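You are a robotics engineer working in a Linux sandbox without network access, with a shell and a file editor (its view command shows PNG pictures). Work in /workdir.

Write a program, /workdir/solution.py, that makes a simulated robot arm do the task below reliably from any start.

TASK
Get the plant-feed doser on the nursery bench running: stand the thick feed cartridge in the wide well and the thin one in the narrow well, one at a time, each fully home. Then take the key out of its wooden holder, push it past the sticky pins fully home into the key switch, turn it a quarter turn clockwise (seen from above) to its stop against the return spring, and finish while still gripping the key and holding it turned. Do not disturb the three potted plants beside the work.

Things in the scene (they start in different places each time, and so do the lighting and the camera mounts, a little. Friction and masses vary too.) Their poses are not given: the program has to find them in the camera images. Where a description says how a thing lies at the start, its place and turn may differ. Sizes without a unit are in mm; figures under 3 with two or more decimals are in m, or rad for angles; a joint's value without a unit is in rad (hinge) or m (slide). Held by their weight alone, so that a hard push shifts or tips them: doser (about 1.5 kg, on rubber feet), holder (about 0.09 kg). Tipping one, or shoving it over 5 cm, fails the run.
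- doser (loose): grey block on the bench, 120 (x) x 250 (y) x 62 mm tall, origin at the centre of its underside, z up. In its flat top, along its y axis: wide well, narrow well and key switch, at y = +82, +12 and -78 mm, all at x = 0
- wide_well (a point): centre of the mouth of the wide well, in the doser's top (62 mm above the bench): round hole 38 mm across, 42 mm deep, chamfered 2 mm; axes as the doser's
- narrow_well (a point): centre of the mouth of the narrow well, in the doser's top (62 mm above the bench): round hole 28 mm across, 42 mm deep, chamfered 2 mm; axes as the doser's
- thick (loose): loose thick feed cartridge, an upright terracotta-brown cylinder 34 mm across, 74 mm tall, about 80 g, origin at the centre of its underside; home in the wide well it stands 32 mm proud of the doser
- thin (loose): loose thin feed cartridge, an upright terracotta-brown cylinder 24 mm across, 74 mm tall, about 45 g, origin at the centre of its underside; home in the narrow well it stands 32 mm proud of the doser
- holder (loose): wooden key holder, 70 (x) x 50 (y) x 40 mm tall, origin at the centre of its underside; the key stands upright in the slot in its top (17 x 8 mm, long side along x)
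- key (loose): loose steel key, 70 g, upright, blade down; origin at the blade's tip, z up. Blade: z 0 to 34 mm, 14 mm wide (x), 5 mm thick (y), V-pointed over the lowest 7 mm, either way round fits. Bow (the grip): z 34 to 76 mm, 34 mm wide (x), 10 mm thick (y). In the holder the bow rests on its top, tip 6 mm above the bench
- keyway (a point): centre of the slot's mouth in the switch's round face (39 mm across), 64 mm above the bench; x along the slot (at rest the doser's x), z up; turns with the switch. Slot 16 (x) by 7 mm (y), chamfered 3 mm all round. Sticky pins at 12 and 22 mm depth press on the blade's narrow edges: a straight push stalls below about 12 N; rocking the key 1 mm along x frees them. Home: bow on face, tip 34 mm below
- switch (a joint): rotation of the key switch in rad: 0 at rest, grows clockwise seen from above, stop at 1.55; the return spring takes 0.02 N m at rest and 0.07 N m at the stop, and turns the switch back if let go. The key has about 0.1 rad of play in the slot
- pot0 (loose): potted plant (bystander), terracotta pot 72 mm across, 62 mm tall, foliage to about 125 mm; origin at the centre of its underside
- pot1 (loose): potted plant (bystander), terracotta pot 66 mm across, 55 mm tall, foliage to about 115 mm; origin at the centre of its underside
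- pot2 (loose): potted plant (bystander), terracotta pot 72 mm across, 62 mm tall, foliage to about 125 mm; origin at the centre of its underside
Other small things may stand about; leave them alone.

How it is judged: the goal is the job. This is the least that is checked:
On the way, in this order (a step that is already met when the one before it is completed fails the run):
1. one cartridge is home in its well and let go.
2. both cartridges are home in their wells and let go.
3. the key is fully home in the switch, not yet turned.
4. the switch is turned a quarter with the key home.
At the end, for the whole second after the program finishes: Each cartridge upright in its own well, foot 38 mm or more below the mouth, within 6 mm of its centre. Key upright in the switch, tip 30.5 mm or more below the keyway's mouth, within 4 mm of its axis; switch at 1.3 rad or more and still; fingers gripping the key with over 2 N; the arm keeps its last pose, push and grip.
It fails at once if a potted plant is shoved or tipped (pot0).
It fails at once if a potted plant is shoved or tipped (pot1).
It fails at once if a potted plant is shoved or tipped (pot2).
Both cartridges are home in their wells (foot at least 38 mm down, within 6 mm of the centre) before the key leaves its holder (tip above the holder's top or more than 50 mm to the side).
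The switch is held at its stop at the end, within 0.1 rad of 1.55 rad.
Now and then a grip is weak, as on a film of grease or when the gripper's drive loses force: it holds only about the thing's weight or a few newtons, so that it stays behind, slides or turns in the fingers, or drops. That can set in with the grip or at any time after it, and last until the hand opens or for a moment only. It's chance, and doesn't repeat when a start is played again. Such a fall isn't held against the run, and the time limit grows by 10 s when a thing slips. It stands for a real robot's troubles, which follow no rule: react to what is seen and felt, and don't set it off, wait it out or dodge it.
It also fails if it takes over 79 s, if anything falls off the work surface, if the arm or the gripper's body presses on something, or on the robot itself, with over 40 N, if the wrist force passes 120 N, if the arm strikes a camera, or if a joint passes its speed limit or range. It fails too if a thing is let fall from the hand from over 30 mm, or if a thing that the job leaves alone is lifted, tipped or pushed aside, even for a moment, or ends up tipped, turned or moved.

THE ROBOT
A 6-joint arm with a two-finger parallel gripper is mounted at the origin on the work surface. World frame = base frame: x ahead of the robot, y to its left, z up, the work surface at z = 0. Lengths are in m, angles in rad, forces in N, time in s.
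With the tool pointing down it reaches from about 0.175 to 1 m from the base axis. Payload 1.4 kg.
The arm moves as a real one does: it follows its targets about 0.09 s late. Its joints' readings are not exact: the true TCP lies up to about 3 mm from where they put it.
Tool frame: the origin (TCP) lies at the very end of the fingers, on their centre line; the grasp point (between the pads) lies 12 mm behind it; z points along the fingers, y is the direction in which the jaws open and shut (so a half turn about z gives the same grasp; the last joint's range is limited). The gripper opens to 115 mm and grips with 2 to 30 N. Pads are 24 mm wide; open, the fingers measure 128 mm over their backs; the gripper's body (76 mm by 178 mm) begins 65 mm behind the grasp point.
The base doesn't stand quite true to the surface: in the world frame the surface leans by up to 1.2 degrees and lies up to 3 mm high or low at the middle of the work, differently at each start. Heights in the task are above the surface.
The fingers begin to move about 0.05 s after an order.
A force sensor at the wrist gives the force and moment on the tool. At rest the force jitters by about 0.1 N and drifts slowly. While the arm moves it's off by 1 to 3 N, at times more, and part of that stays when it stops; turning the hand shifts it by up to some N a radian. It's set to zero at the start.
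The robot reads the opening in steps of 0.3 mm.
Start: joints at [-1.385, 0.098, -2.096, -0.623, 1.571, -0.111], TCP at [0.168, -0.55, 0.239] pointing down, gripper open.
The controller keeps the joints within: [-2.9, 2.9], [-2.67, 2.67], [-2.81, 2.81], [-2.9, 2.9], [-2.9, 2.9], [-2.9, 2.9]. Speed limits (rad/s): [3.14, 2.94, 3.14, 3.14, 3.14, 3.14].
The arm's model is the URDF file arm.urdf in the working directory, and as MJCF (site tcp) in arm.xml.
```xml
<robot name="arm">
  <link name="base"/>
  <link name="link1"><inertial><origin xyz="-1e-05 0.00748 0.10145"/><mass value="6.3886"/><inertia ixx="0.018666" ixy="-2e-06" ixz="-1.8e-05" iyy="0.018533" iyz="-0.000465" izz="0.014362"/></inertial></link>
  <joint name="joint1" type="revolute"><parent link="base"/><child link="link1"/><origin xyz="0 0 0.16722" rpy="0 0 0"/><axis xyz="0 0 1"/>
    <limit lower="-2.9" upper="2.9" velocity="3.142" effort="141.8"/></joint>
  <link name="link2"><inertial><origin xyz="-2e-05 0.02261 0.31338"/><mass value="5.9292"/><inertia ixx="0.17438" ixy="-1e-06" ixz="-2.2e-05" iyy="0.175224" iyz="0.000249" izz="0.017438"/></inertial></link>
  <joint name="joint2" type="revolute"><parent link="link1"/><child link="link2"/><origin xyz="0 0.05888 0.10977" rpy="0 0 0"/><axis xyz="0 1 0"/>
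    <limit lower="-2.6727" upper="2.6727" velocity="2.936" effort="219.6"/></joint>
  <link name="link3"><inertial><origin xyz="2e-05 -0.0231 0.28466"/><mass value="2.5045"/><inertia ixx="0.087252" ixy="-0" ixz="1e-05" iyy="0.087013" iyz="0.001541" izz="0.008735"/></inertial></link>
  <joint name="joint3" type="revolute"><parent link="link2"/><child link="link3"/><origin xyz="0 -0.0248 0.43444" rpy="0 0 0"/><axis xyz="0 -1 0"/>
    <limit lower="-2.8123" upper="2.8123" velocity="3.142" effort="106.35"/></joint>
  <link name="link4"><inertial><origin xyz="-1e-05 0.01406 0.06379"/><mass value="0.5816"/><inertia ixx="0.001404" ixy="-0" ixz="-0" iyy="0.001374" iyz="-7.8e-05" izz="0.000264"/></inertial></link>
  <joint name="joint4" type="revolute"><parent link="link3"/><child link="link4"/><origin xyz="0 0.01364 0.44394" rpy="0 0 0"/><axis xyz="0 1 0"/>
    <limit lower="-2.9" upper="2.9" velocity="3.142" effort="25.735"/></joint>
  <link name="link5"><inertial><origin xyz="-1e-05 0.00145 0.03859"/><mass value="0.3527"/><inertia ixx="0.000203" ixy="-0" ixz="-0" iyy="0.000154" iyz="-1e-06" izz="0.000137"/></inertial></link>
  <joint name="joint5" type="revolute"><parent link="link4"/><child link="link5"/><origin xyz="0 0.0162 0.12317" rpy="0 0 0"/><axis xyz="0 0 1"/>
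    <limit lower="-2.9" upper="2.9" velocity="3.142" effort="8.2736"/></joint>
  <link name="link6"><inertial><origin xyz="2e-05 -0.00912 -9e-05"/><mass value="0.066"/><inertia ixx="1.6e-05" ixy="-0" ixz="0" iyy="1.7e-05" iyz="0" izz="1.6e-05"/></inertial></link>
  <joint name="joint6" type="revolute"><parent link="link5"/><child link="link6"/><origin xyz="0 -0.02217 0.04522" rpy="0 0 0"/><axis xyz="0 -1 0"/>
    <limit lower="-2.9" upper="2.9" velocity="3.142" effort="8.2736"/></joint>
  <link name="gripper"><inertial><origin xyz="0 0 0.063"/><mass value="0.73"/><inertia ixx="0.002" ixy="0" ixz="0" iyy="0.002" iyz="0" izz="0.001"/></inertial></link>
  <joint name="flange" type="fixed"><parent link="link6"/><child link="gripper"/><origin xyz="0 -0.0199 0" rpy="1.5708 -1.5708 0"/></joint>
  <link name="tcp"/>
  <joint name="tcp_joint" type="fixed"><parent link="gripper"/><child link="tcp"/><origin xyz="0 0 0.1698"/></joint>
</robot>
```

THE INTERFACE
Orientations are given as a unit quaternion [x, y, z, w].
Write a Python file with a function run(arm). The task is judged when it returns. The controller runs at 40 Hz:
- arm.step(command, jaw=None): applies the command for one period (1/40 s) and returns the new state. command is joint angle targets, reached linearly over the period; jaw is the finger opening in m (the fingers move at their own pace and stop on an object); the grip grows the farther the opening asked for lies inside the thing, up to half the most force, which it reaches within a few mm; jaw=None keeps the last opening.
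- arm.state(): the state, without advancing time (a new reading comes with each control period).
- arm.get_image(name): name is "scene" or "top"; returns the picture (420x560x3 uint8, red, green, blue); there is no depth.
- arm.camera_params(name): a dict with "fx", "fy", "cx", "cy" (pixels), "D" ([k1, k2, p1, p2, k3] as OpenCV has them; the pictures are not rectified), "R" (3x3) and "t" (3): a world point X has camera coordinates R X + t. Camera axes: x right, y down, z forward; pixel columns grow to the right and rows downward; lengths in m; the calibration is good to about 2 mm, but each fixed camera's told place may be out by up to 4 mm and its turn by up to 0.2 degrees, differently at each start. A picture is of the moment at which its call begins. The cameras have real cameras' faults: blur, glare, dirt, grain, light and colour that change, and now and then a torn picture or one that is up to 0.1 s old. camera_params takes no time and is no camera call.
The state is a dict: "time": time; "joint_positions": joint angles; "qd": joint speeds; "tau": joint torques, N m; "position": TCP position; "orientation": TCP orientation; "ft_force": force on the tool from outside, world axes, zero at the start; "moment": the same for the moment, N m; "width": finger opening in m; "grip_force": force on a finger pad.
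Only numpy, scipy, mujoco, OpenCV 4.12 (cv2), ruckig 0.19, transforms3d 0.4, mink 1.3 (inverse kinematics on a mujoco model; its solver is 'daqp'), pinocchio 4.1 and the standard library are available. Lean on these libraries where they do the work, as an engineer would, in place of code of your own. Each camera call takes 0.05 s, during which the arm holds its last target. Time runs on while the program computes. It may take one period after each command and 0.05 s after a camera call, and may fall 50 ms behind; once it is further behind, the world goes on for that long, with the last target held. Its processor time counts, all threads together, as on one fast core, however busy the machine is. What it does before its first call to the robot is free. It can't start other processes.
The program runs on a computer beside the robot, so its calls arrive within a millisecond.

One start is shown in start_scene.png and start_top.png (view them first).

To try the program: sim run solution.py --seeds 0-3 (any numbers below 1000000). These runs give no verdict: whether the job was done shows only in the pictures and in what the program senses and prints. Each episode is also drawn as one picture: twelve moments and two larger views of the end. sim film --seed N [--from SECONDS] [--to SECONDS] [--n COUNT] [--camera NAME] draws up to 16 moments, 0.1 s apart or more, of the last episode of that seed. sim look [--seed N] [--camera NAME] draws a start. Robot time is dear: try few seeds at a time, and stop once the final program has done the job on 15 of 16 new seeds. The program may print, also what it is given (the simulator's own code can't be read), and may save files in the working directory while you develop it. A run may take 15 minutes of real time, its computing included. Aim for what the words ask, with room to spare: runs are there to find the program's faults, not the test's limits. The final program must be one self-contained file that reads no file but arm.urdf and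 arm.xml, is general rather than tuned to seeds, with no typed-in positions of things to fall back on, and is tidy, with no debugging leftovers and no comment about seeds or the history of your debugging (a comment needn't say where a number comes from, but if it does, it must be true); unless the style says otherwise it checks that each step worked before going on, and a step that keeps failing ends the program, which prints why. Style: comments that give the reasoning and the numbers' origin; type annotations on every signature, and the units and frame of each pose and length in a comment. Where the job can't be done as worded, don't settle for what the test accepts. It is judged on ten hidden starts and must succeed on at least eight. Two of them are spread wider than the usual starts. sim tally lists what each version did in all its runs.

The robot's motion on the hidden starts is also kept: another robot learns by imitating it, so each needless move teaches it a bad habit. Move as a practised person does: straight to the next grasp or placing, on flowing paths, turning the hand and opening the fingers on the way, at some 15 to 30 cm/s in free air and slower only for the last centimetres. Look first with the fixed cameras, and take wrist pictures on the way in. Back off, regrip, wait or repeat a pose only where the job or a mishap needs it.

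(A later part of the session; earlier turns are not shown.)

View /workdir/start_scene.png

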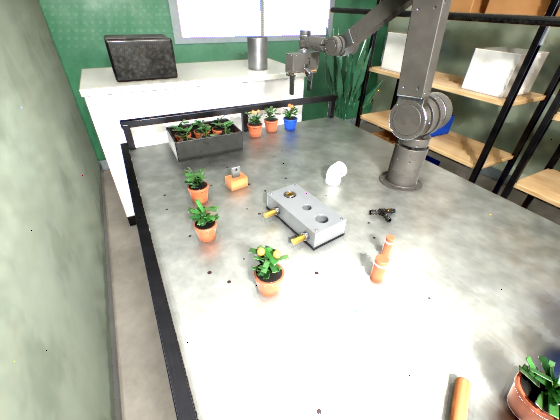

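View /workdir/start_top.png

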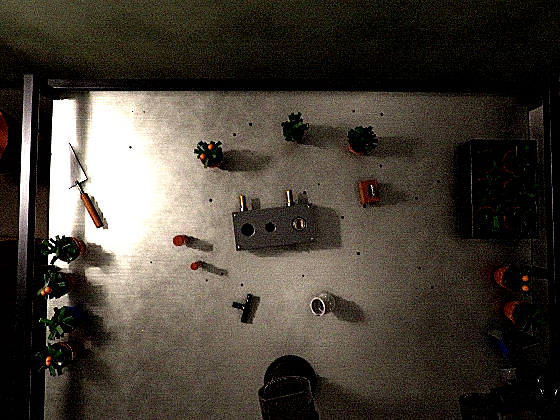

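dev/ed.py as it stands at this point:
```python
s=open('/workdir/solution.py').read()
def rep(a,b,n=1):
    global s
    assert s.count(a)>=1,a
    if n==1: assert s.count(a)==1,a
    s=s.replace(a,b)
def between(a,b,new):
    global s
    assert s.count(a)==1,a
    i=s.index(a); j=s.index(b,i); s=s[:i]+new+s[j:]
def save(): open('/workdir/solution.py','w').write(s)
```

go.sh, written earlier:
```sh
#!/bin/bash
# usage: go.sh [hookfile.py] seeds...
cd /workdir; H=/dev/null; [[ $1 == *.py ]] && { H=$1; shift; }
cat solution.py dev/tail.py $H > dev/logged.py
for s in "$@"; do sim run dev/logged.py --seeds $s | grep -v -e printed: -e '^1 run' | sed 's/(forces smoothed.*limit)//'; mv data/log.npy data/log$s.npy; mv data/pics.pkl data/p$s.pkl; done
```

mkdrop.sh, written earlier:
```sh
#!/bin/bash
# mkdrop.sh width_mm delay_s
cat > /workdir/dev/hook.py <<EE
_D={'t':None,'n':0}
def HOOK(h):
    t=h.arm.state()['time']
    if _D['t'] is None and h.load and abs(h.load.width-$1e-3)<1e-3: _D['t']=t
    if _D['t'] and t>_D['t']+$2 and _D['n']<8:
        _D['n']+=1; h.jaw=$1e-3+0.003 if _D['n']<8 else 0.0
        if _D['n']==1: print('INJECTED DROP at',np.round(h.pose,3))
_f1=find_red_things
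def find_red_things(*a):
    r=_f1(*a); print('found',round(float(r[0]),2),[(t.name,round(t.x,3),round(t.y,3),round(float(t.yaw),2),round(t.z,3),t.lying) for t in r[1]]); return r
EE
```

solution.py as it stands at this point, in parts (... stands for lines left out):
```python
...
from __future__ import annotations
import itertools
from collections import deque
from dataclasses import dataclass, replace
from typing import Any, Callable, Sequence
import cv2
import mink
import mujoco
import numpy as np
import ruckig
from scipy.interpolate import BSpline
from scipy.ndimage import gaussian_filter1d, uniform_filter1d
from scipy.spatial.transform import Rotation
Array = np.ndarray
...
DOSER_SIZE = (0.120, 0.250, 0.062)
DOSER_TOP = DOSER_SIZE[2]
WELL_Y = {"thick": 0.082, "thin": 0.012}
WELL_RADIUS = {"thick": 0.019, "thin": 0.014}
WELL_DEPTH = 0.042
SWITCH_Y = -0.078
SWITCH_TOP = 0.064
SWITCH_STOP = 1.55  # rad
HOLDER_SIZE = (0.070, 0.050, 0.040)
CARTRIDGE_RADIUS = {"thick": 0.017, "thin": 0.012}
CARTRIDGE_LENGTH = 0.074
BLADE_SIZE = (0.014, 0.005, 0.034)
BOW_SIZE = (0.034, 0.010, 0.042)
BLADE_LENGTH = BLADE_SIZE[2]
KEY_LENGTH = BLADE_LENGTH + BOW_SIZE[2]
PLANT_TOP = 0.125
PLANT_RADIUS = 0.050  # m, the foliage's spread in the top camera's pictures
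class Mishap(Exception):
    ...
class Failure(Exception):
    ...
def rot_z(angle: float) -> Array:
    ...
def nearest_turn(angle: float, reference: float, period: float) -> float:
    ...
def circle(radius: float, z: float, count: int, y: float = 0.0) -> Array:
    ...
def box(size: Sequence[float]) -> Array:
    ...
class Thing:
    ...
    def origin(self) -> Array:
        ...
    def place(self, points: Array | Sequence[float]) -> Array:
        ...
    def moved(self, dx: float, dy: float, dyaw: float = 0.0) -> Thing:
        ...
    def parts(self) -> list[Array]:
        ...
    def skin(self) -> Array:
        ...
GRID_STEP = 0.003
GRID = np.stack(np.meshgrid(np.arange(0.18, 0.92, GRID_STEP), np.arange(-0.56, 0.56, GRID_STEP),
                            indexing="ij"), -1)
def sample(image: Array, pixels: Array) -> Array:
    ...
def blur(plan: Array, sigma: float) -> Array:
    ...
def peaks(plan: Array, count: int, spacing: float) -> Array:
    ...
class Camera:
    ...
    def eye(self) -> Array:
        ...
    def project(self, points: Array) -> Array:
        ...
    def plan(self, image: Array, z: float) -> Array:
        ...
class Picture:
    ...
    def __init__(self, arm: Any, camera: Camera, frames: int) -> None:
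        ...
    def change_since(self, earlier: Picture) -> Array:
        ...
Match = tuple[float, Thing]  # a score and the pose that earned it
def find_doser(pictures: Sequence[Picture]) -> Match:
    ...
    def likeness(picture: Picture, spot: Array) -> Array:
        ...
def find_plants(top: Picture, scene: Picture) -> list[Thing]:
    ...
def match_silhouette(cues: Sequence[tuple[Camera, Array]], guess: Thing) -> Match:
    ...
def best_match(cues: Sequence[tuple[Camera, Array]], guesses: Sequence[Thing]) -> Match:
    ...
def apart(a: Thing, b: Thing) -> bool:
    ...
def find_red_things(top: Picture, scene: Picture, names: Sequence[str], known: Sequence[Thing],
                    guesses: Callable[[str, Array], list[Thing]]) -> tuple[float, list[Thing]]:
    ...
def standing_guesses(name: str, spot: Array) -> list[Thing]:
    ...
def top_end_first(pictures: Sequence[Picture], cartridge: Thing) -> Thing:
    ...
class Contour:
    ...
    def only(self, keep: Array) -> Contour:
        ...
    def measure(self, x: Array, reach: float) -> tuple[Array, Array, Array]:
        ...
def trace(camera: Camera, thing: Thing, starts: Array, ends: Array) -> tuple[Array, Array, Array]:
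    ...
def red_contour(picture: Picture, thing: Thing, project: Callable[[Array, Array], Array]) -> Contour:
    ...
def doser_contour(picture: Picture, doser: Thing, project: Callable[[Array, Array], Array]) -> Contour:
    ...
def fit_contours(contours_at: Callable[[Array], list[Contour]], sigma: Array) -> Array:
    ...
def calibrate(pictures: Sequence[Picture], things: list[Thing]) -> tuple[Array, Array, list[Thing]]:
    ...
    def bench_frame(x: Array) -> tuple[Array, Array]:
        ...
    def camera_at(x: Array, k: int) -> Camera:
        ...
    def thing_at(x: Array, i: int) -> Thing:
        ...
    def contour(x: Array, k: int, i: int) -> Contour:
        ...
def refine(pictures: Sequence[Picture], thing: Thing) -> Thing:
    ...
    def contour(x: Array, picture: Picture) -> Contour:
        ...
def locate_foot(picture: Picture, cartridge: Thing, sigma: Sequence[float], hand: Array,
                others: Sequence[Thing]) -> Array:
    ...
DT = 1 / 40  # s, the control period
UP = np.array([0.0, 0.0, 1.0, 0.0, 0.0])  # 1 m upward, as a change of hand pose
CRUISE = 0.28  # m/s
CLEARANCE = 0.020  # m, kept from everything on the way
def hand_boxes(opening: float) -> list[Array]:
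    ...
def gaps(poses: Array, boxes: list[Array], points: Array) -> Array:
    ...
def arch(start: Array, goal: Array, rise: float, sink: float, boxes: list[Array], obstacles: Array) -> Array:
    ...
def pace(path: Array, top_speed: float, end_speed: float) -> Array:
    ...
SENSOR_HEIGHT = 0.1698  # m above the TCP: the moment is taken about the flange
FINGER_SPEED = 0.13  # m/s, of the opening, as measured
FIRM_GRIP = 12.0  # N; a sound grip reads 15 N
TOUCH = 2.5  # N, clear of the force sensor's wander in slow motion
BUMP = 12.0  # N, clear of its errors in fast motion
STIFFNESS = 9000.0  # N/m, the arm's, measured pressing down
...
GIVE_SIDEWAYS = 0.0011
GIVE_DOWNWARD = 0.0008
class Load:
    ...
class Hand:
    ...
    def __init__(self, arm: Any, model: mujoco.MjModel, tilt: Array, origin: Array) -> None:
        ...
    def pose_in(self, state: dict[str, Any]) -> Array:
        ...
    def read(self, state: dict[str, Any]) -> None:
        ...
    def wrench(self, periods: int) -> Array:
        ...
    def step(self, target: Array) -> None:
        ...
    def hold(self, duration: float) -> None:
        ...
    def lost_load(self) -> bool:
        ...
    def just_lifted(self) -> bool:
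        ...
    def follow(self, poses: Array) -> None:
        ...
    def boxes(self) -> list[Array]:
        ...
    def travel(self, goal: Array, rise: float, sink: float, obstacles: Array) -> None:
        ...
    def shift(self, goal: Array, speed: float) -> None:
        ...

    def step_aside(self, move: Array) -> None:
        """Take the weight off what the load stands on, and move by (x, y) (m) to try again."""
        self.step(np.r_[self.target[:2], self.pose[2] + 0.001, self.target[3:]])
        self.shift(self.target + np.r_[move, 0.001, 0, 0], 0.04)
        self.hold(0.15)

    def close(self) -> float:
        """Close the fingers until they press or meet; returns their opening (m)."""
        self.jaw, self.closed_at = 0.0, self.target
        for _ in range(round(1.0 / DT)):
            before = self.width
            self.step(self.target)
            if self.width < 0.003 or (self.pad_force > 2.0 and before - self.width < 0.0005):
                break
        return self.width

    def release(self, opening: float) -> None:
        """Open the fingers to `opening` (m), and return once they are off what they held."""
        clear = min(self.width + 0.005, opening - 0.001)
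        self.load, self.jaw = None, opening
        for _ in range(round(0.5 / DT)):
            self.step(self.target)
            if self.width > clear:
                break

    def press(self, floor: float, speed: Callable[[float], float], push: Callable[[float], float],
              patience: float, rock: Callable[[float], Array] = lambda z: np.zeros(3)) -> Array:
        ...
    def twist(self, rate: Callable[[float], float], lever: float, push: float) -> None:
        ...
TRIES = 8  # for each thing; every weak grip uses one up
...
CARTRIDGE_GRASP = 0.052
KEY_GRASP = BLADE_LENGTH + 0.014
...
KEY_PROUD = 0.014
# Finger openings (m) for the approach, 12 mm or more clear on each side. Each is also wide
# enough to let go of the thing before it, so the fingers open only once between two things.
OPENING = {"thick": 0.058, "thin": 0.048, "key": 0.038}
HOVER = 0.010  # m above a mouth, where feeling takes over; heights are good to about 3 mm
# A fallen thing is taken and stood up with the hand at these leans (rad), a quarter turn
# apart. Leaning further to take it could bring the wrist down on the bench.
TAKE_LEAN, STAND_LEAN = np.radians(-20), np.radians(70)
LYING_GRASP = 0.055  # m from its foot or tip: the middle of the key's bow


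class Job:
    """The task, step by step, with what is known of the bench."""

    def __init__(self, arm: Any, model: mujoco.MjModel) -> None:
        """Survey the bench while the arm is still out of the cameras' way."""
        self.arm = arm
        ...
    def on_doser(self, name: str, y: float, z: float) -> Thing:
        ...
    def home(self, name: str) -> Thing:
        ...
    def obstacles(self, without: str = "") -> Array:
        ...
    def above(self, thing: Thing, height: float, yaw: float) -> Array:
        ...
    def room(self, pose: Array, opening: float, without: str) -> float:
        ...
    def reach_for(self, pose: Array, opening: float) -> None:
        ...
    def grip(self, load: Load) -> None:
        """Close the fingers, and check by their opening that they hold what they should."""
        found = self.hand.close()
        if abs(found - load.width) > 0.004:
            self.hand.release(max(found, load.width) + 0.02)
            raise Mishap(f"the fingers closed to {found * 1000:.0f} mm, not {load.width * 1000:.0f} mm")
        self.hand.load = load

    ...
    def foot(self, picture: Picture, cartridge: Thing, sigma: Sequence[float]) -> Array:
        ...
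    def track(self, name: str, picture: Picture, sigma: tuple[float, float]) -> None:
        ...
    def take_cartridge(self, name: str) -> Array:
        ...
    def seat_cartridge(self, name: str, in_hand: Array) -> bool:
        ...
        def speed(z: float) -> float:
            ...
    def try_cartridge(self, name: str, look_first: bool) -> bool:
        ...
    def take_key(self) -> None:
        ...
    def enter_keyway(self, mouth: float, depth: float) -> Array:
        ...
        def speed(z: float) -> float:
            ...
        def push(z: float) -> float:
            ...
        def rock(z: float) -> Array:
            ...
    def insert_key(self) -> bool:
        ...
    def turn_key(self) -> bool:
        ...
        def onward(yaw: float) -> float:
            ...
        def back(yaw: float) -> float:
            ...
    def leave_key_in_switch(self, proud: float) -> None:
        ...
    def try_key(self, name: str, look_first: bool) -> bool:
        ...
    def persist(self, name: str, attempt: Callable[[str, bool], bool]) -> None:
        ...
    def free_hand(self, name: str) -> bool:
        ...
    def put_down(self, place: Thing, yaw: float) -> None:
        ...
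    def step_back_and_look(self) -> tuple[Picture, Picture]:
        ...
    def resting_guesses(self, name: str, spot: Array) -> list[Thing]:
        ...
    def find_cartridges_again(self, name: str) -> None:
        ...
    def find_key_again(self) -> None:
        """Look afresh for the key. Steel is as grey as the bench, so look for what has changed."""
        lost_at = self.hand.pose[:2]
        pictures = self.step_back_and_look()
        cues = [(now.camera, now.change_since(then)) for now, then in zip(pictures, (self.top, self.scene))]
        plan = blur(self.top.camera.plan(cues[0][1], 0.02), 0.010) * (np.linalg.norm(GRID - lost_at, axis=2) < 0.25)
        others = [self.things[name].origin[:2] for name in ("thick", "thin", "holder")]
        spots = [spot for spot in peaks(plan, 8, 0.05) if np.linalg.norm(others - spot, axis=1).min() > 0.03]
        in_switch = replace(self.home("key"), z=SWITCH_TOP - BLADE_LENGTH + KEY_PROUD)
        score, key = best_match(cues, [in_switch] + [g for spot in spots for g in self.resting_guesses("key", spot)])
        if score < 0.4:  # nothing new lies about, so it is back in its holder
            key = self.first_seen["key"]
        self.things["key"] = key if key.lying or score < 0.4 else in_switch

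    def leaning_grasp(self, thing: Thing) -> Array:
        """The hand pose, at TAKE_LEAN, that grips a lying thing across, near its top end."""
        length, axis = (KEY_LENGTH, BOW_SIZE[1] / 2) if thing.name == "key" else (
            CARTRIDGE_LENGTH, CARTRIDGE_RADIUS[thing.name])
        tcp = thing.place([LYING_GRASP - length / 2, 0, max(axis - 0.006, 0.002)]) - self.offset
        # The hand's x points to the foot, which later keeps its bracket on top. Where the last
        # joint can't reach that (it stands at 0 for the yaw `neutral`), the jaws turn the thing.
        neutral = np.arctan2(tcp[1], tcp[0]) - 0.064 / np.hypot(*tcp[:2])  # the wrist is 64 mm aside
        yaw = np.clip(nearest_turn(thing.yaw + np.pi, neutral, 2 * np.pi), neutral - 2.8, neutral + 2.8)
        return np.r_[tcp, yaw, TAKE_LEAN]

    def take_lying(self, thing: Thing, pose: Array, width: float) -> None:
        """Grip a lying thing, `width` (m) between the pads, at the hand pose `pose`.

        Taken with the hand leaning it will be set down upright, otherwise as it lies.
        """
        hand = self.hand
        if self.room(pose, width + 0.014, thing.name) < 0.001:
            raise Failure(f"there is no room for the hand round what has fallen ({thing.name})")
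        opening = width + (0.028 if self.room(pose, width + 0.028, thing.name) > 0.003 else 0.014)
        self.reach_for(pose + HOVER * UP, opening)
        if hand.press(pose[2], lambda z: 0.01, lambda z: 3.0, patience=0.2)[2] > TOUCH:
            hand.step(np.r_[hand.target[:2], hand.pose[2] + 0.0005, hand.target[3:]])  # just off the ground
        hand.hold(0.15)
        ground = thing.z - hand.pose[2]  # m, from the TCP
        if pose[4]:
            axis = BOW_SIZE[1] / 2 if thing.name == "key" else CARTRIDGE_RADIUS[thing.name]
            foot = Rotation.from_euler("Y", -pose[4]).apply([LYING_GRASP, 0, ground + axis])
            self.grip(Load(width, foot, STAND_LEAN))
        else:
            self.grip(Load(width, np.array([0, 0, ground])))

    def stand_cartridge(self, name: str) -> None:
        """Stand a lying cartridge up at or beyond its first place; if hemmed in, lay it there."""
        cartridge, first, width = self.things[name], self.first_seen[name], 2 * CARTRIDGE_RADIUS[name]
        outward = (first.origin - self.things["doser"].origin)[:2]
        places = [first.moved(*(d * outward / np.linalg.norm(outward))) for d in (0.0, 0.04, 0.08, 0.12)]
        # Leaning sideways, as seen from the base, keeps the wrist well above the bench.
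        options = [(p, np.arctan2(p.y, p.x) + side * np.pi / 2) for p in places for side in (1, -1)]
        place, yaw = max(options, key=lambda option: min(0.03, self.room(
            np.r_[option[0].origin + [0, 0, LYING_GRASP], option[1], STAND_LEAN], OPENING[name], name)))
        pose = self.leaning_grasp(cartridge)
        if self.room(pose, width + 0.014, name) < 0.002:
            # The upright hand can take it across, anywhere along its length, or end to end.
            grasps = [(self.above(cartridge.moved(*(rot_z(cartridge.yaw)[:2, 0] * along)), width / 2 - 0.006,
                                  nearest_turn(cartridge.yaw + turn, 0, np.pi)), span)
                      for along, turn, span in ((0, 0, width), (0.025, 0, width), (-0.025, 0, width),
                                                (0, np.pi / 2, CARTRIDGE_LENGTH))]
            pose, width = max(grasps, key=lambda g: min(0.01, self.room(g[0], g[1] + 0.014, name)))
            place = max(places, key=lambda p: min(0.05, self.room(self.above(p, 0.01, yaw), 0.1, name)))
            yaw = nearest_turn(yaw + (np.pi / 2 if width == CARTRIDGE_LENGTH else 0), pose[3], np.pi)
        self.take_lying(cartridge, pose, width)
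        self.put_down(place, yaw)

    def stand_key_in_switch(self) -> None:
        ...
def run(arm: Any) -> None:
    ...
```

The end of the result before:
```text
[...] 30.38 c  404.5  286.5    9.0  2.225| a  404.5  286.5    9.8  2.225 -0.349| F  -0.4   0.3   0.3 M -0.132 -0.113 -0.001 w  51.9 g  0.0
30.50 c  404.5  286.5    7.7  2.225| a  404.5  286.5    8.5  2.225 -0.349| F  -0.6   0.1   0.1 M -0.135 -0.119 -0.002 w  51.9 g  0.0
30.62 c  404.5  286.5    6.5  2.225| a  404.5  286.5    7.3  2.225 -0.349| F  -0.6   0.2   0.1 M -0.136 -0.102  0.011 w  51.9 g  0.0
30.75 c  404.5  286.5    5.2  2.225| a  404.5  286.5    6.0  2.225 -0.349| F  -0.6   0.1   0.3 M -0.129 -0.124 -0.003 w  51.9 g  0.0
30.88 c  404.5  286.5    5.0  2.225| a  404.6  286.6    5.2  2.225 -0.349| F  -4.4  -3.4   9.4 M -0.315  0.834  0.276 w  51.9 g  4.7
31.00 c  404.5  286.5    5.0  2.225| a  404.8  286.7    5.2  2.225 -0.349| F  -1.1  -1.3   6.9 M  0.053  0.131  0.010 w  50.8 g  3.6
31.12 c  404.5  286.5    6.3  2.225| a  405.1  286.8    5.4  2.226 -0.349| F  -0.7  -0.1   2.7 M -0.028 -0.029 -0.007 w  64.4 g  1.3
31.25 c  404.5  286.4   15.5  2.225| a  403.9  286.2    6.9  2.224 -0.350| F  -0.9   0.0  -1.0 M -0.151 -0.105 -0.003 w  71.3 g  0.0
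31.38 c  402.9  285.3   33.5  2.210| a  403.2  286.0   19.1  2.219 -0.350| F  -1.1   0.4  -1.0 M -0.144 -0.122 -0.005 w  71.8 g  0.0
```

```bash
cd /workdir && cat > dev/kf.py <<'EOF'
import sys,pickle,numpy as np,cv2,mujoco
sys.path.insert(0,'/workdir'); import solution as S
class Arm:
    def __init__(s,d): s.d=d; s.i=0
    def camera_params(s,n): return s.d['cam'][n]
    def state(s): return s.d['pics'][min(s.i,len(s.d['pics'])-1)][1]
    def get_image(s,n):
        assert s.d['pics'][s.i][0]==n; s.i+=1; return s.d['pics'][s.i-1][2]
for seed,lost in [(105,(.489,-.07)),(13,None)]:
    d=pickle.load(open(f'/workdir/data/p{seed}.pkl','rb')); a=Arm(d)
    j=S.Job(a,mujoco.MjModel.from_xml_path('/workdir/arm.xml'))
    tops=[i for i,p in enumerate(d['pics']) if p[0]=='top' and i>=10]
    print(seed,tops,[round(d['pics'][i][1]['time'],1) for i in tops])
    if not tops: continue
    a.i=tops[0]
    pics=(S.Picture(a,j.top.camera,5),S.Picture(a,j.scene.camera,5))
    for n in ('thick','thin'): j.things[n]=j.home(n)
    j.step_back_and_look=lambda:pics
    j.hand.pose[:2]=lost if lost else (j.things['holder'].origin[:2]+j.home('key').origin[:2])/2
    ms=S.match_silhouette; out=[]
    def m(c,g):
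        r=ms(c,g); out.append(r); m.c=c; return r
    S.match_silhouette=m
    j.find_key_again(); S.match_silhouette=ms
    print('->',j.things['key'])
    for r in sorted([r for r in out if r[1].lying],key=lambda r:-r[0])[:2]+[r for r in out if not r[1].lying]: print('  ',round(float(r[0]),2),np.round(r[1].origin,3),round(r[1].yaw,2),r[1].lying)
    ims=[]
    for (cam,im),p in zip(m.c,pics):
        c=cam.project(j.things['key'].origin).astype(int); sl=np.s_[max(c[1]-55,0):c[1]+55,c[0]-70:c[0]+70]
        ims.append(np.hstack([cv2.resize(np.clip(x[sl],0,255).astype(np.uint8),(560,440),interpolation=cv2.INTER_CUBIC) for x in (p.grey,im*400)]))
    cv2.imwrite(f'/tmp/k{seed}.png',np.vstack(ims))
EOF
OMP_NUM_THREADS=1 python dev/kf.py
```

View /tmp/k105.png

```text
105 [22, 23, 24, 25, 26] [21.6, 21.6, 21.7, 21.7, 21.8]
-> Thing(name='key', x=np.float64(0.5790000000000004), y=np.float64(0.18700000000000058), yaw=np.float64(1.7453292519943295), z=0.0, lying=True)
   0.78 [0.579 0.187 0.   ] 1.75 True
   0.76 [0.582 0.187 0.   ] 1.92 True
   0.51 [ 0.493 -0.078  0.044] -0.0 False
13 [22, 23, 24, 25, 26] [21.1, 21.1, 21.2, 21.2, 21.3]
-> Thing(name='key', x=np.float64(0.4950000000000003), y=np.float64(-0.1579999999999997), yaw=np.float64(1.3962634015954636), z=0.0, lying=True)
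   0.65 [ 0.495 -0.158  0.   ] 1.4 True
   0.64 [ 0.495 -0.158  0.   ] 1.22 True
   0.15 [0.508 0.061 0.044] -0.19 False
```

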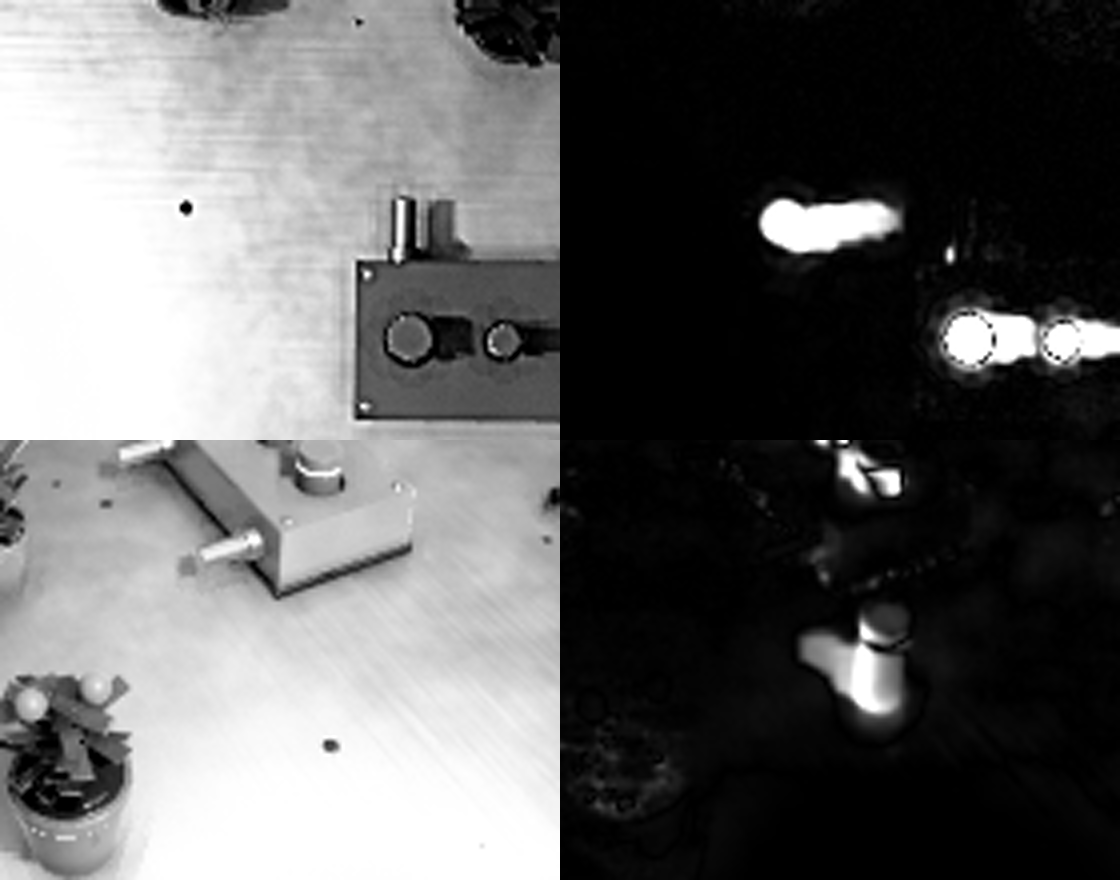

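```bash
cd /workdir && cat > /tmp/e4.py <<'EOF'
import sys; sys.path.insert(0,'dev')
from ed import rep, between, save
between('        plan = blur(self.top.camera.plan(cues[0][1]','    def leaning_grasp','''        plan = blur(self.top.camera.plan(cues[0][1], 0.02), 0.010) * (np.linalg.norm(GRID - lost_at, axis=2) < 0.2)
        # The cartridges' moves show as changes too, each with a shadow about as long as it stands high.
        moved = [(self.things["holder"], 0.03)] + [
            pair for name in CARTRIDGE_RADIUS for pair in ((self.first_seen[name], 0.10), (self.things[name], 0.04))]
        matches = [best_match(cues, self.resting_guesses("key", spot)) for spot in peaks(plan, 8, 0.05)]
        matches = [(score, key) for score, key in matches
                   if all(np.hypot(key.x - other.x, key.y - other.y) > reach for other, reach in moved)]
        in_switch = replace(self.home("key"), z=SWITCH_TOP - BLADE_LENGTH + KEY_PROUD)
        matches.append((match_silhouette(cues, in_switch)[0], in_switch))
        matches.append((0.4, self.first_seen["key"]))  # if nothing new lies about, it is back in its holder
        self.things["key"] = max(matches, key=lambda match: match[0])[1]

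''')
between('    def close(self)','    def release','''    def close(self, width: float) -> bool:
        """Close the fingers; returns whether they came to press on a thing `width` (m) across."""
        self.jaw, self.closed_at = 0.0, self.target
        for _ in range(round(1.0 / DT)):
            before = self.width
            self.step(self.target)
            if self.width < width - 0.004:
                break
            if self.width < width + 0.004 and self.pad_force > 2.0 and before - self.width < 0.0005:
                break
        return abs(self.width - width) < 0.004

''')
rep('''        found = self.hand.close()
        if abs(found - load.width) > 0.004:
''','''        if not self.hand.close(load.width):
            found = self.hand.width
''')
rep('''        if hand.press(pose[2], lambda z: 0.01, lambda z: 3.0, patience=0.2)[2] > TOUCH:
            hand.step(np.r_[hand.target[:2], hand.pose[2] + 0.0005, hand.target[3:]])  # just off the ground
        hand.hold(0.15)
''','''        # The fingers must reach low, yet not drag as they close: feel the ground, and rise just off it.
        hand.press(thing.z - 0.003, lambda z: 0.012, lambda z: 3.0, patience=0.2)
        hand.step(np.r_[hand.target[:2], hand.pose[2] + 0.001, hand.target[3:]])
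        hand.hold(0.25)
''')
rep('self.reach_for(pose + HOVER * UP, opening)','self.reach_for(np.r_[pose[:2], thing.z + 1.4 * HOVER, pose[3:]], opening)')
save()
EOF
python /tmp/e4.py; OMP_NUM_THREADS=1 python dev/kf.py; sed -n '/def leaning_grasp/,/def stand_cartridge/p' solution.py
```

```text
105 [22, 23, 24, 25, 26] [21.6, 21.6, 21.7, 21.7, 21.8]
-> Thing(name='key', x=np.float64(0.4980000000000003), y=np.float64(-0.10999999999999965), yaw=np.float64(2.2689280275926285), z=0.062, lying=True)
   0.74 [ 0.498 -0.11   0.062] 2.27 True
   0.73 [ 0.495 -0.11   0.062] 2.09 True
   0.51 [ 0.493 -0.078  0.044] -0.0 False
13 [22, 23, 24, 25, 26] [21.1, 21.1, 21.2, 21.2, 21.3]
-> Thing(name='key', x=np.float64(0.4950000000000003), y=np.float64(-0.1579999999999997), yaw=np.float64(1.3962634015954636), z=0.0, lying=True)
   0.65 [ 0.495 -0.158  0.   ] 1.4 True
   0.64 [ 0.495 -0.158  0.   ] 1.22 True
   0.15 [0.508 0.061 0.044] -0.19 False
    def leaning_grasp(self, thing: Thing) -> Array:
        """The hand pose, at TAKE_LEAN, that grips a lying thing across, near its top end."""
        length, axis = (KEY_LENGTH, BOW_SIZE[1] / 2) if thing.name == "key" else (
            CARTRIDGE_LENGTH, CARTRIDGE_RADIUS[thing.name])
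        tcp = thing.place([LYING_GRASP - length / 2, 0, max(axis - 0.006, 0.002)]) - self.offset
        # The hand's x points to the foot, which later keeps its bracket on top. Where the last
        # joint can't reach that (it stands at 0 for the yaw `neutral`), the jaws turn the thing.
        neutral = np.arctan2(tcp[1], tcp[0]) - 0.064 / np.hypot(*tcp[:2])  # the wrist is 64 mm aside
        yaw = np.clip(nearest_turn(thing.yaw + np.pi, neutral, 2 * np.pi), neutral - 2.8, neutral + 2.8)
        return np.r_[tcp, yaw, TAKE_LEAN]

    def take_lying(self, thing: Thing, pose: Array, width: float) -> None:
        """Grip a lying thing, `width` (m) between the pads, at the hand pose `pose`.

        Taken with the hand leaning it will be set down upright, otherwise as it lies.
        """
        hand = self.hand
        if self.room(pose, width + 0.014, thing.name) < 0.001:
            raise Failure(f"there is no room for the hand round what has fallen ({thing.name})")
        opening = width + (0.028 if self.room(pose, width + 0.028, thing.name) > 0.003 else 0.014)
        self.reach_for(np.r_[pose[:2], thing.z + 1.4 * HOVER, pose[3:]], opening)
        # The fingers must reach low, yet not drag as they close: feel the ground, and rise just off it.
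        hand.press(thing.z - 0.003, lambda z: 0.012, lambda z: 3.0, patience=0.2)
        hand.step(np.r_[hand.target[:2], hand.pose[2] + 0.001, hand.target[3:]])
        hand.hold(0.25)
        ground = thing.z - hand.pose[2]  # m, from the TCP
        if pose[4]:
            axis = BOW_SIZE[1] / 2 if thing.name == "key" else CARTRIDGE_RADIUS[thing.name]
            foot = Rotation.from_euler("Y", -pose[4]).apply([LYING_GRASP, 0, ground + axis])
            self.grip(Load(width, foot, STAND_LEAN))
        else:
            self.grip(Load(width, np.array([0, 0, ground])))

    def stand_cartridge(self, name: str) -> None:
```

```bash
cd /workdir && cat > /tmp/e5.py <<'EOF'
import sys; sys.path.insert(0,'dev')
from ed import rep, between, save
between('        plan = blur(self.top.camera.plan(cues[0][1]','    def leaning_grasp','''        # Upright in the switch, with its shadow, it would pass for a lying key. So that place comes
        # first, unless the fingers have just missed it there.
        in_switch = replace(self.home("key"), z=SWITCH_TOP - BLADE_LENGTH + KEY_PROUD)
        score, seen = match_silhouette(cues, in_switch)
        if score > 0.4 and np.linalg.norm(seen.origin - in_switch.origin) < 0.008 and self.things["key"] != in_switch:
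            self.things["key"] = in_switch
            return
        plan = blur(self.top.camera.plan(cues[0][1], 0.02), 0.010) * (np.linalg.norm(GRID - lost_at, axis=2) < 0.2)
        matches = [best_match(cues, self.resting_guesses("key", spot)) for spot in peaks(plan, 8, 0.05)]
        # Whatever else was moved shows as a change too, within a reach (m) that takes in its shadow.
        for other, reach in [(self.things["holder"], 0.03), *((self.things[name], 0.04) for name in WELL_Y),
                             *((self.first_seen[name], 0.10) for name in WELL_Y)]:
            matches = [(score, key) for score, key in matches if np.hypot(key.x - other.x, key.y - other.y) > reach]
        # If nothing new lies about, it has dropped back into its holder.
        self.things["key"] = max([*matches, (0.4, self.first_seen["key"])], key=lambda match: match[0])[1]

''')
rep('''        length, axis = (KEY_LENGTH, BOW_SIZE[1] / 2) if thing.name == "key" else (
            CARTRIDGE_LENGTH, CARTRIDGE_RADIUS[thing.name])
        tcp = thing.place([LYING_GRASP - length / 2, 0, max(axis - 0.006, 0.002)]) - self.offset
''','''        length = KEY_LENGTH if thing.name == "key" else CARTRIDGE_LENGTH
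        tcp = thing.place([LYING_GRASP - length / 2, 0, FINGERS_LOW]) - self.offset
''')
rep('''LYING_GRASP = 0.055  # m from its foot or tip: the middle of the key's bow
''','''LYING_GRASP = 0.055  # m from its foot or tip: the middle of the key's bow
FINGERS_LOW = 0.005  # m, the TCP's height when the leaning fingertips just clear the ground
''')
rep('self.reach_for(np.r_[pose[:2], thing.z + 1.4 * HOVER, pose[3:]], opening)','self.reach_for(pose + HOVER * UP, opening)')
rep('''cartridge.moved(*(rot_z(cartridge.yaw)[:2, 0] * along)), width / 2 - 0.006,''','''cartridge.moved(*(rot_z(cartridge.yaw)[:2, 0] * along)), FINGERS_LOW,''')
save()
EOF
python /tmp/e5.py; OMP_NUM_THREADS=1 python dev/kf.py | grep -e '->'; dev/mkdrop.sh 24 1.75; dev/go.sh dev/hook.py 104; dev/mkdrop.sh 10 1.55;  dev/go.sh dev/hook.py 105
```

```text
-> Thing(name='key', x=np.float64(0.4870115030292347), y=np.float64(-0.08054206552315633), yaw=np.float64(-0.0022433585205327653), z=0.044, lying=False)
-> Thing(name='key', x=np.float64(0.4950000000000003), y=np.float64(-0.1579999999999997), yaw=np.float64(1.3962634015954636), z=0.0, lying=True)
seed 104: ran (56.38 s, 0.62 s of it while the program computed)
  peaks : {'wrist_N': 22.16, 'joint_speed': 0.4}
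    [0.78] found 0.84 [('thick', 0.501, 0.334, 0.0, 0.0, False), ('thin', 0.396, 0.301, 0.0, 0.0, False), ('holder', 0.468, -0.239, -0.1, 0.0, False)]
    [9.46] press z 70.8 dxy [-0.1 -0. ] F [-2.8 -0.5 10.1] maxlat 3.1 maxFz 9.5
    [14.06] INJECTED DROP at [ 0.607  0.018  0.166 -0.305 -0.007]
    [14.56] Trouble with the thin cartridge: it slipped out of the fingers.
    [17.37] found 0.82 [('thin', 0.657, -0.053, 2.09, 0.062, True)]
    [20.97] press z 62.1 dxy [-0.7  0.1] F [-11.2   1.9  16.8] maxlat 12.4 maxFz 17.4
    [24.94] press z 2.6 dxy [-0.3 -0.1] F [-3.9 -1.5 15. ] maxlat 4.6 maxFz 14.6
    [27.93] found 0.93 [('thin', 0.393, 0.301, 2.09, 0.0, True)]
    [31.08] press z 4.9 dxy [-0.6 -0.5] F [-9.2 -8.  20.4] maxlat 13.2 maxFz 21.4
    [35.81] press z 55.0 dxy [-0.1 -0. ] F [-1.8 -0.3 10.5] maxlat 2.5 maxFz 10.0
    [39.92] found 0.93 [('thin', 0.393, 0.304, 0.0, 0.0, False)]
    [46.33] press z 70.9 dxy [-0.1 -0. ] F [-2.6 -0.6 10.7] maxlat 3.3 maxFz 10.7
    [52.67] press z 79.1 dxy [ 0.5 -0.1] F [-5.6  0.8 21.2] maxlat 6.3 maxFz 21.2
    [55.08] Done: the key is held at the stop (hand turned 1.77 rad, 0.27 N m).
seed 104 drawn, picture: /workdir/pics/film_97_104.png
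seed 105: ran (28.44 s, 0.39 s of it while the program computed)
  peaks : {'wrist_N': 27.97, 'joint_speed': 0.45}
    [0.76] found 0.83 [('thick', 0.576, 0.223, 0.0, 0.0, False), ('thin', 0.327, 0.379, 0.0, 0.0, False), ('holder', 0.522, -0.329, 0.31, 0.0, False)]
    [8.62] press z 73.8 dxy [-0.1  0. ] F [-2.3 -0.2 11.3] maxlat 3.0 maxFz 12.0
    [15.52] press z 73.7 dxy [-0.1  0. ] F [-2.9  1.  13.6] maxlat 3.5 maxFz 14.5
    [19.74] INJECTED DROP at [ 0.489 -0.092  0.143  0.007 -0.008]
    [20.04] Trouble with the key: it slipped out of the fingers.
    [24.74] press z 78.7 dxy [-0.5  0.2] F [-10.7   3.7  27.3] maxlat 11.6 maxFz 28.3
    [27.14] Done: the key is held at the stop (hand turned 1.77 rad, 0.29 N m).
seed 105 drawn, picture: /workdir/pics/film_98_105.png
```

```bash
cd /workdir && python - <<'EOF'
import ast,re
src=open('solution.py').read(); t=ast.parse(src)
for n in ast.walk(t):
    if isinstance(n,ast.FunctionDef):
        if n.returns is None or any(a.annotation is None and a.arg!='self' for a in n.args.args): print('unannotated',n.name)
        if not ast.get_docstring(n): print('no doc',n.name,n.lineno)
        if len(re.findall(r'\b'+n.name+r'\b',src))<2: print('unused',n.name)
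for n in t.body:
    names=[]
    if isinstance(n,ast.Assign): names=[x.id for tt in n.targets for x in ast.walk(tt) if isinstance(x,ast.Name)]
    if isinstance(n,(ast.Import,ast.ImportFrom)): names=[a.asname or a.name for a in n.names]
    for x in names:
        if len(re.findall(r'\b'+x+r'\b',src))<2: print('unused',x)
print(max(map(len,src.splitlines())),sum(len(l)>110 for l in src.splitlines()), len(src.splitlines()))
EOF
grep -n -i -E "seed|debug|DBG|TODO|measured|seen to|showed" solution.py; sed -n '/^TRIES/,/def seat_cartridge/p' solution.py
```

```text
no doc __init__ 210
no doc bench_frame 481
no doc camera_at 485
no doc thing_at 491
no doc contour 494
no doc contour 507
unused annotations
118 11 1295
116:            # Its coloured outline was measured to lie this far inside the nominal cylinder.
608:FINGER_SPEED = 0.13  # m/s, of the opening, as measured
612:STIFFNESS = 9000.0  # N/m, the arm's, measured pressing down
614:# measured stiffness: up to 7 N/mm sideways and about 9 N/mm downward.
848:            if doser_score > 4 and parts_score > 0.5:  # true finds were seen to score over 6.9 and 0.65
854:        # Feeling for a well's walls showed the fit to put the doser 0.9 mm too near the scene camera.
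1075:            # The spring, friction and the sensor's bias were seen to add up to 0.14 N m at most.
TRIES = 8  # for each thing; every weak grip uses one up
# The TCP's height (m) above a held cartridge's foot and a held key's tip. The fingers then
# cover 22 and 28 mm and stay 10 and 14 mm clear of the doser, and the gripper's body stays
# above the foliage.
CARTRIDGE_GRASP = 0.052
KEY_GRASP = BLADE_LENGTH + 0.014
# A key left in the slot stands between home and the first pin, 22 mm higher. Gripped as if it
# stood this far (m) short of home, the fingers get enough of the bow in either case.
KEY_PROUD = 0.014
# Finger openings (m) for the approach, 12 mm or more clear on each side. Each is also wide
# enough to let go of the thing before it, so the fingers open only once between two things.
OPENING = {"thick": 0.058, "thin": 0.048, "key": 0.038}
HOVER = 0.010  # m above a mouth, where feeling takes over; heights are good to about 3 mm
# A fallen thing is taken and stood up with the hand at these leans (rad), a quarter turn
# apart. Leaning further to take it could bring the wrist down on the bench.
TAKE_LEAN, STAND_LEAN = np.radians(-20), np.radians(70)
LYING_GRASP = 0.055  # m from its foot or tip: the middle of the key's bow
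FINGERS_LOW = 0.005  # m, the TCP's height when the leaning fingertips just clear the ground


class Job:
    """The task, step by step, with what is known of the bench."""

    def __init__(self, arm: Any, model: mujoco.MjModel) -> None:
        """Survey the bench while the arm is still out of the cameras' way."""
        self.arm = arm
        told = {name: arm.camera_params(name) for name in ("top", "scene")}
        cameras = [Camera(name, p, np.array(p["R"]), np.array(p["t"])) for name, p in told.items()]
        for _ in range(TRIES):
            self.top, self.scene = (Picture(arm, camera, 5) for camera in cameras)
            self.plants = find_plants(self.top, self.scene)
            doser_score, doser = find_doser((self.top, self.scene))
            parts_score, parts = find_red_things(self.top, self.scene, ("thick", "thin", "holder"),
                                                 self.plants, standing_guesses)
            if doser_score > 4 and parts_score > 0.5:  # true finds were seen to score over 6.9 and 0.65
                break
        else:
            raise Failure("the doser, a cartridge or the key holder is not to be seen")
        tilt, origin, things = calibrate((self.top, self.scene), [doser, *parts])
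        self.things = {thing.name: thing for thing in things}
        # Feeling for a well's walls showed the fit to put the doser 0.9 mm too near the scene camera.
        away = (things[0].origin - self.scene.camera.eye)[:2]
        self.things["doser"] = things[0].moved(*(0.0009 * away / np.linalg.norm(away)))
        self.things["key"] = replace(self.things["holder"], name="key", z=HOLDER_SIZE[2] - BLADE_LENGTH)
        self.first_seen = dict(self.things)
        self.seen_in = dict.fromkeys(CARTRIDGE_RADIUS, self.scene)  # shows a cartridge where it is now
        self.offset = np.zeros(3)  # m, where the cameras see the TCP less where the joints put it
        self.hand = Hand(arm, model, tilt, origin)

    # ---- what is known

    def on_doser(self, name: str, y: float, z: float) -> Thing:
        """A thing upright on the doser's centre line at `y`, its origin at height `z` (m)."""
        doser = self.things["doser"]
        return Thing(name, *doser.place([0, y, 0])[:2], doser.yaw, z)

    def home(self, name: str) -> Thing:
        """A cartridge at the bottom of its well, or the key fully in the switch."""
        if name == "key":
            return self.on_doser(name, SWITCH_Y, SWITCH_TOP - BLADE_LENGTH)
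        return self.on_doser(name, WELL_Y[name], DOSER_TOP - WELL_DEPTH)

    def obstacles(self, without: str = "") -> Array:
        """Points (m, bench frame) on everything but the thing named."""
        return np.vstack([t.skin() for t in [*self.plants, *self.things.values()] if t.name != without])

    def above(self, thing: Thing, height: float, yaw: float) -> Array:
        """The upright hand pose with the TCP `height` (m) above a thing's origin."""
        return np.r_[thing.origin - self.offset + [0, 0, height], yaw, 0.0]

    def room(self, pose: Array, opening: float, without: str) -> float:
        """The gap (m) between the hand at `pose`, open by `opening` (m), and other things."""
        return gaps(pose[None], hand_boxes(opening), self.obstacles(without)).min()

    def reach_for(self, pose: Array, opening: float) -> None:
        """Go to a grasp's hand pose, setting the fingers to `opening` (m) on the way."""
        self.hand.jaw = opening
        if np.linalg.norm((pose - self.hand.target)[[0, 1, 3, 4]]) < 0.015:  # already over it
            self.hand.hold(max(opening - self.hand.width, 0.0) / FINGER_SPEED)
            self.hand.shift(pose, 0.15)
        else:
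            rise = 0.025 if self.hand.target[2] < 0.15 else 0.0
            self.hand.travel(pose, rise, 0.025, self.obstacles())

    def grip(self, load: Load) -> None:
        """Close the fingers, and check by their opening that they hold what they should."""
        if not self.hand.close(load.width):
            found = self.hand.width
            self.hand.release(max(found, load.width) + 0.02)
            raise Mishap(f"the fingers closed to {found * 1000:.0f} mm, not {load.width * 1000:.0f} mm")
        self.hand.load = load

    # ---- cartridges

    def foot(self, picture: Picture, cartridge: Thing, sigma: Sequence[float]) -> Array:
        """`locate_foot` for the hand's present pose, the other cartridge and the plants in front."""
        eye = picture.camera.eye
        others = [plant for plant in self.plants
                  if np.linalg.norm(plant.origin - eye) < np.linalg.norm(cartridge.origin - eye)]
        others += [self.things[name] for name in CARTRIDGE_RADIUS if name != cartridge.name]
        return locate_foot(picture, cartridge, sigma, self.hand.pose, others)

    def track(self, name: str, picture: Picture, sigma: tuple[float, float]) -> None:
        """Update a standing cartridge's place; it may have slid by `sigma` (m) along the hand's x and y.

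        Two pictures by one camera show the move well, whatever that camera's own errors.
        """
        cartridge = replace(self.things[name], yaw=self.hand.target[3])
        before = self.foot(self.seen_in[name], cartridge, (0.003, 0.003, 1e-5))
        after = self.foot(picture, cartridge.moved(*(before - cartridge.origin)[:2]), (*sigma, 1e-5))
        self.things[name], self.seen_in[name] = cartridge.moved(*(after - before)[:2]), picture

    def take_cartridge(self, name: str) -> Array:
        """Grip an upright cartridge; returns its axis's offset from the TCP (m, bench frame)."""
        hand, cartridge = self.hand, self.things[name]
        # Jaws along the doser's y measure the arm's error where the keyway has least room. They
        # turn from that only as far as the neighbours demand.
        poses = [self.above(cartridge, CARTRIDGE_GRASP, nearest_turn(self.things["doser"].yaw, 0, np.pi) + turn)
                 for turn in np.radians(sorted(range(-90, 91, 15), key=abs))]
        pose = max(poses, key=lambda p: min(self.room(p, OPENING[name], name), 0.015))
        self.reach_for(pose, OPENING[name])
        self.grip(Load(2 * CARTRIDGE_RADIUS[name], np.array([0, 0, -CARTRIDGE_GRASP])))
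        # Closing has slid the cartridge to the middle of the jaws, and along them not at all.
        picture = Picture(self.arm, self.scene.camera, 3)
        self.track(name, picture, (0.0003, 0.003))
        in_hand = (self.things[name].origin - hand.pose_in(picture.state)[:3]) * [1, 1, 0]
        jaws = rot_z(pose[3])[:, 1]
        self.offset += jaws * (jaws @ (in_hand - self.offset))
        return in_hand

    def seat_cartridge(self, name: str, in_hand: Array) -> bool:
```

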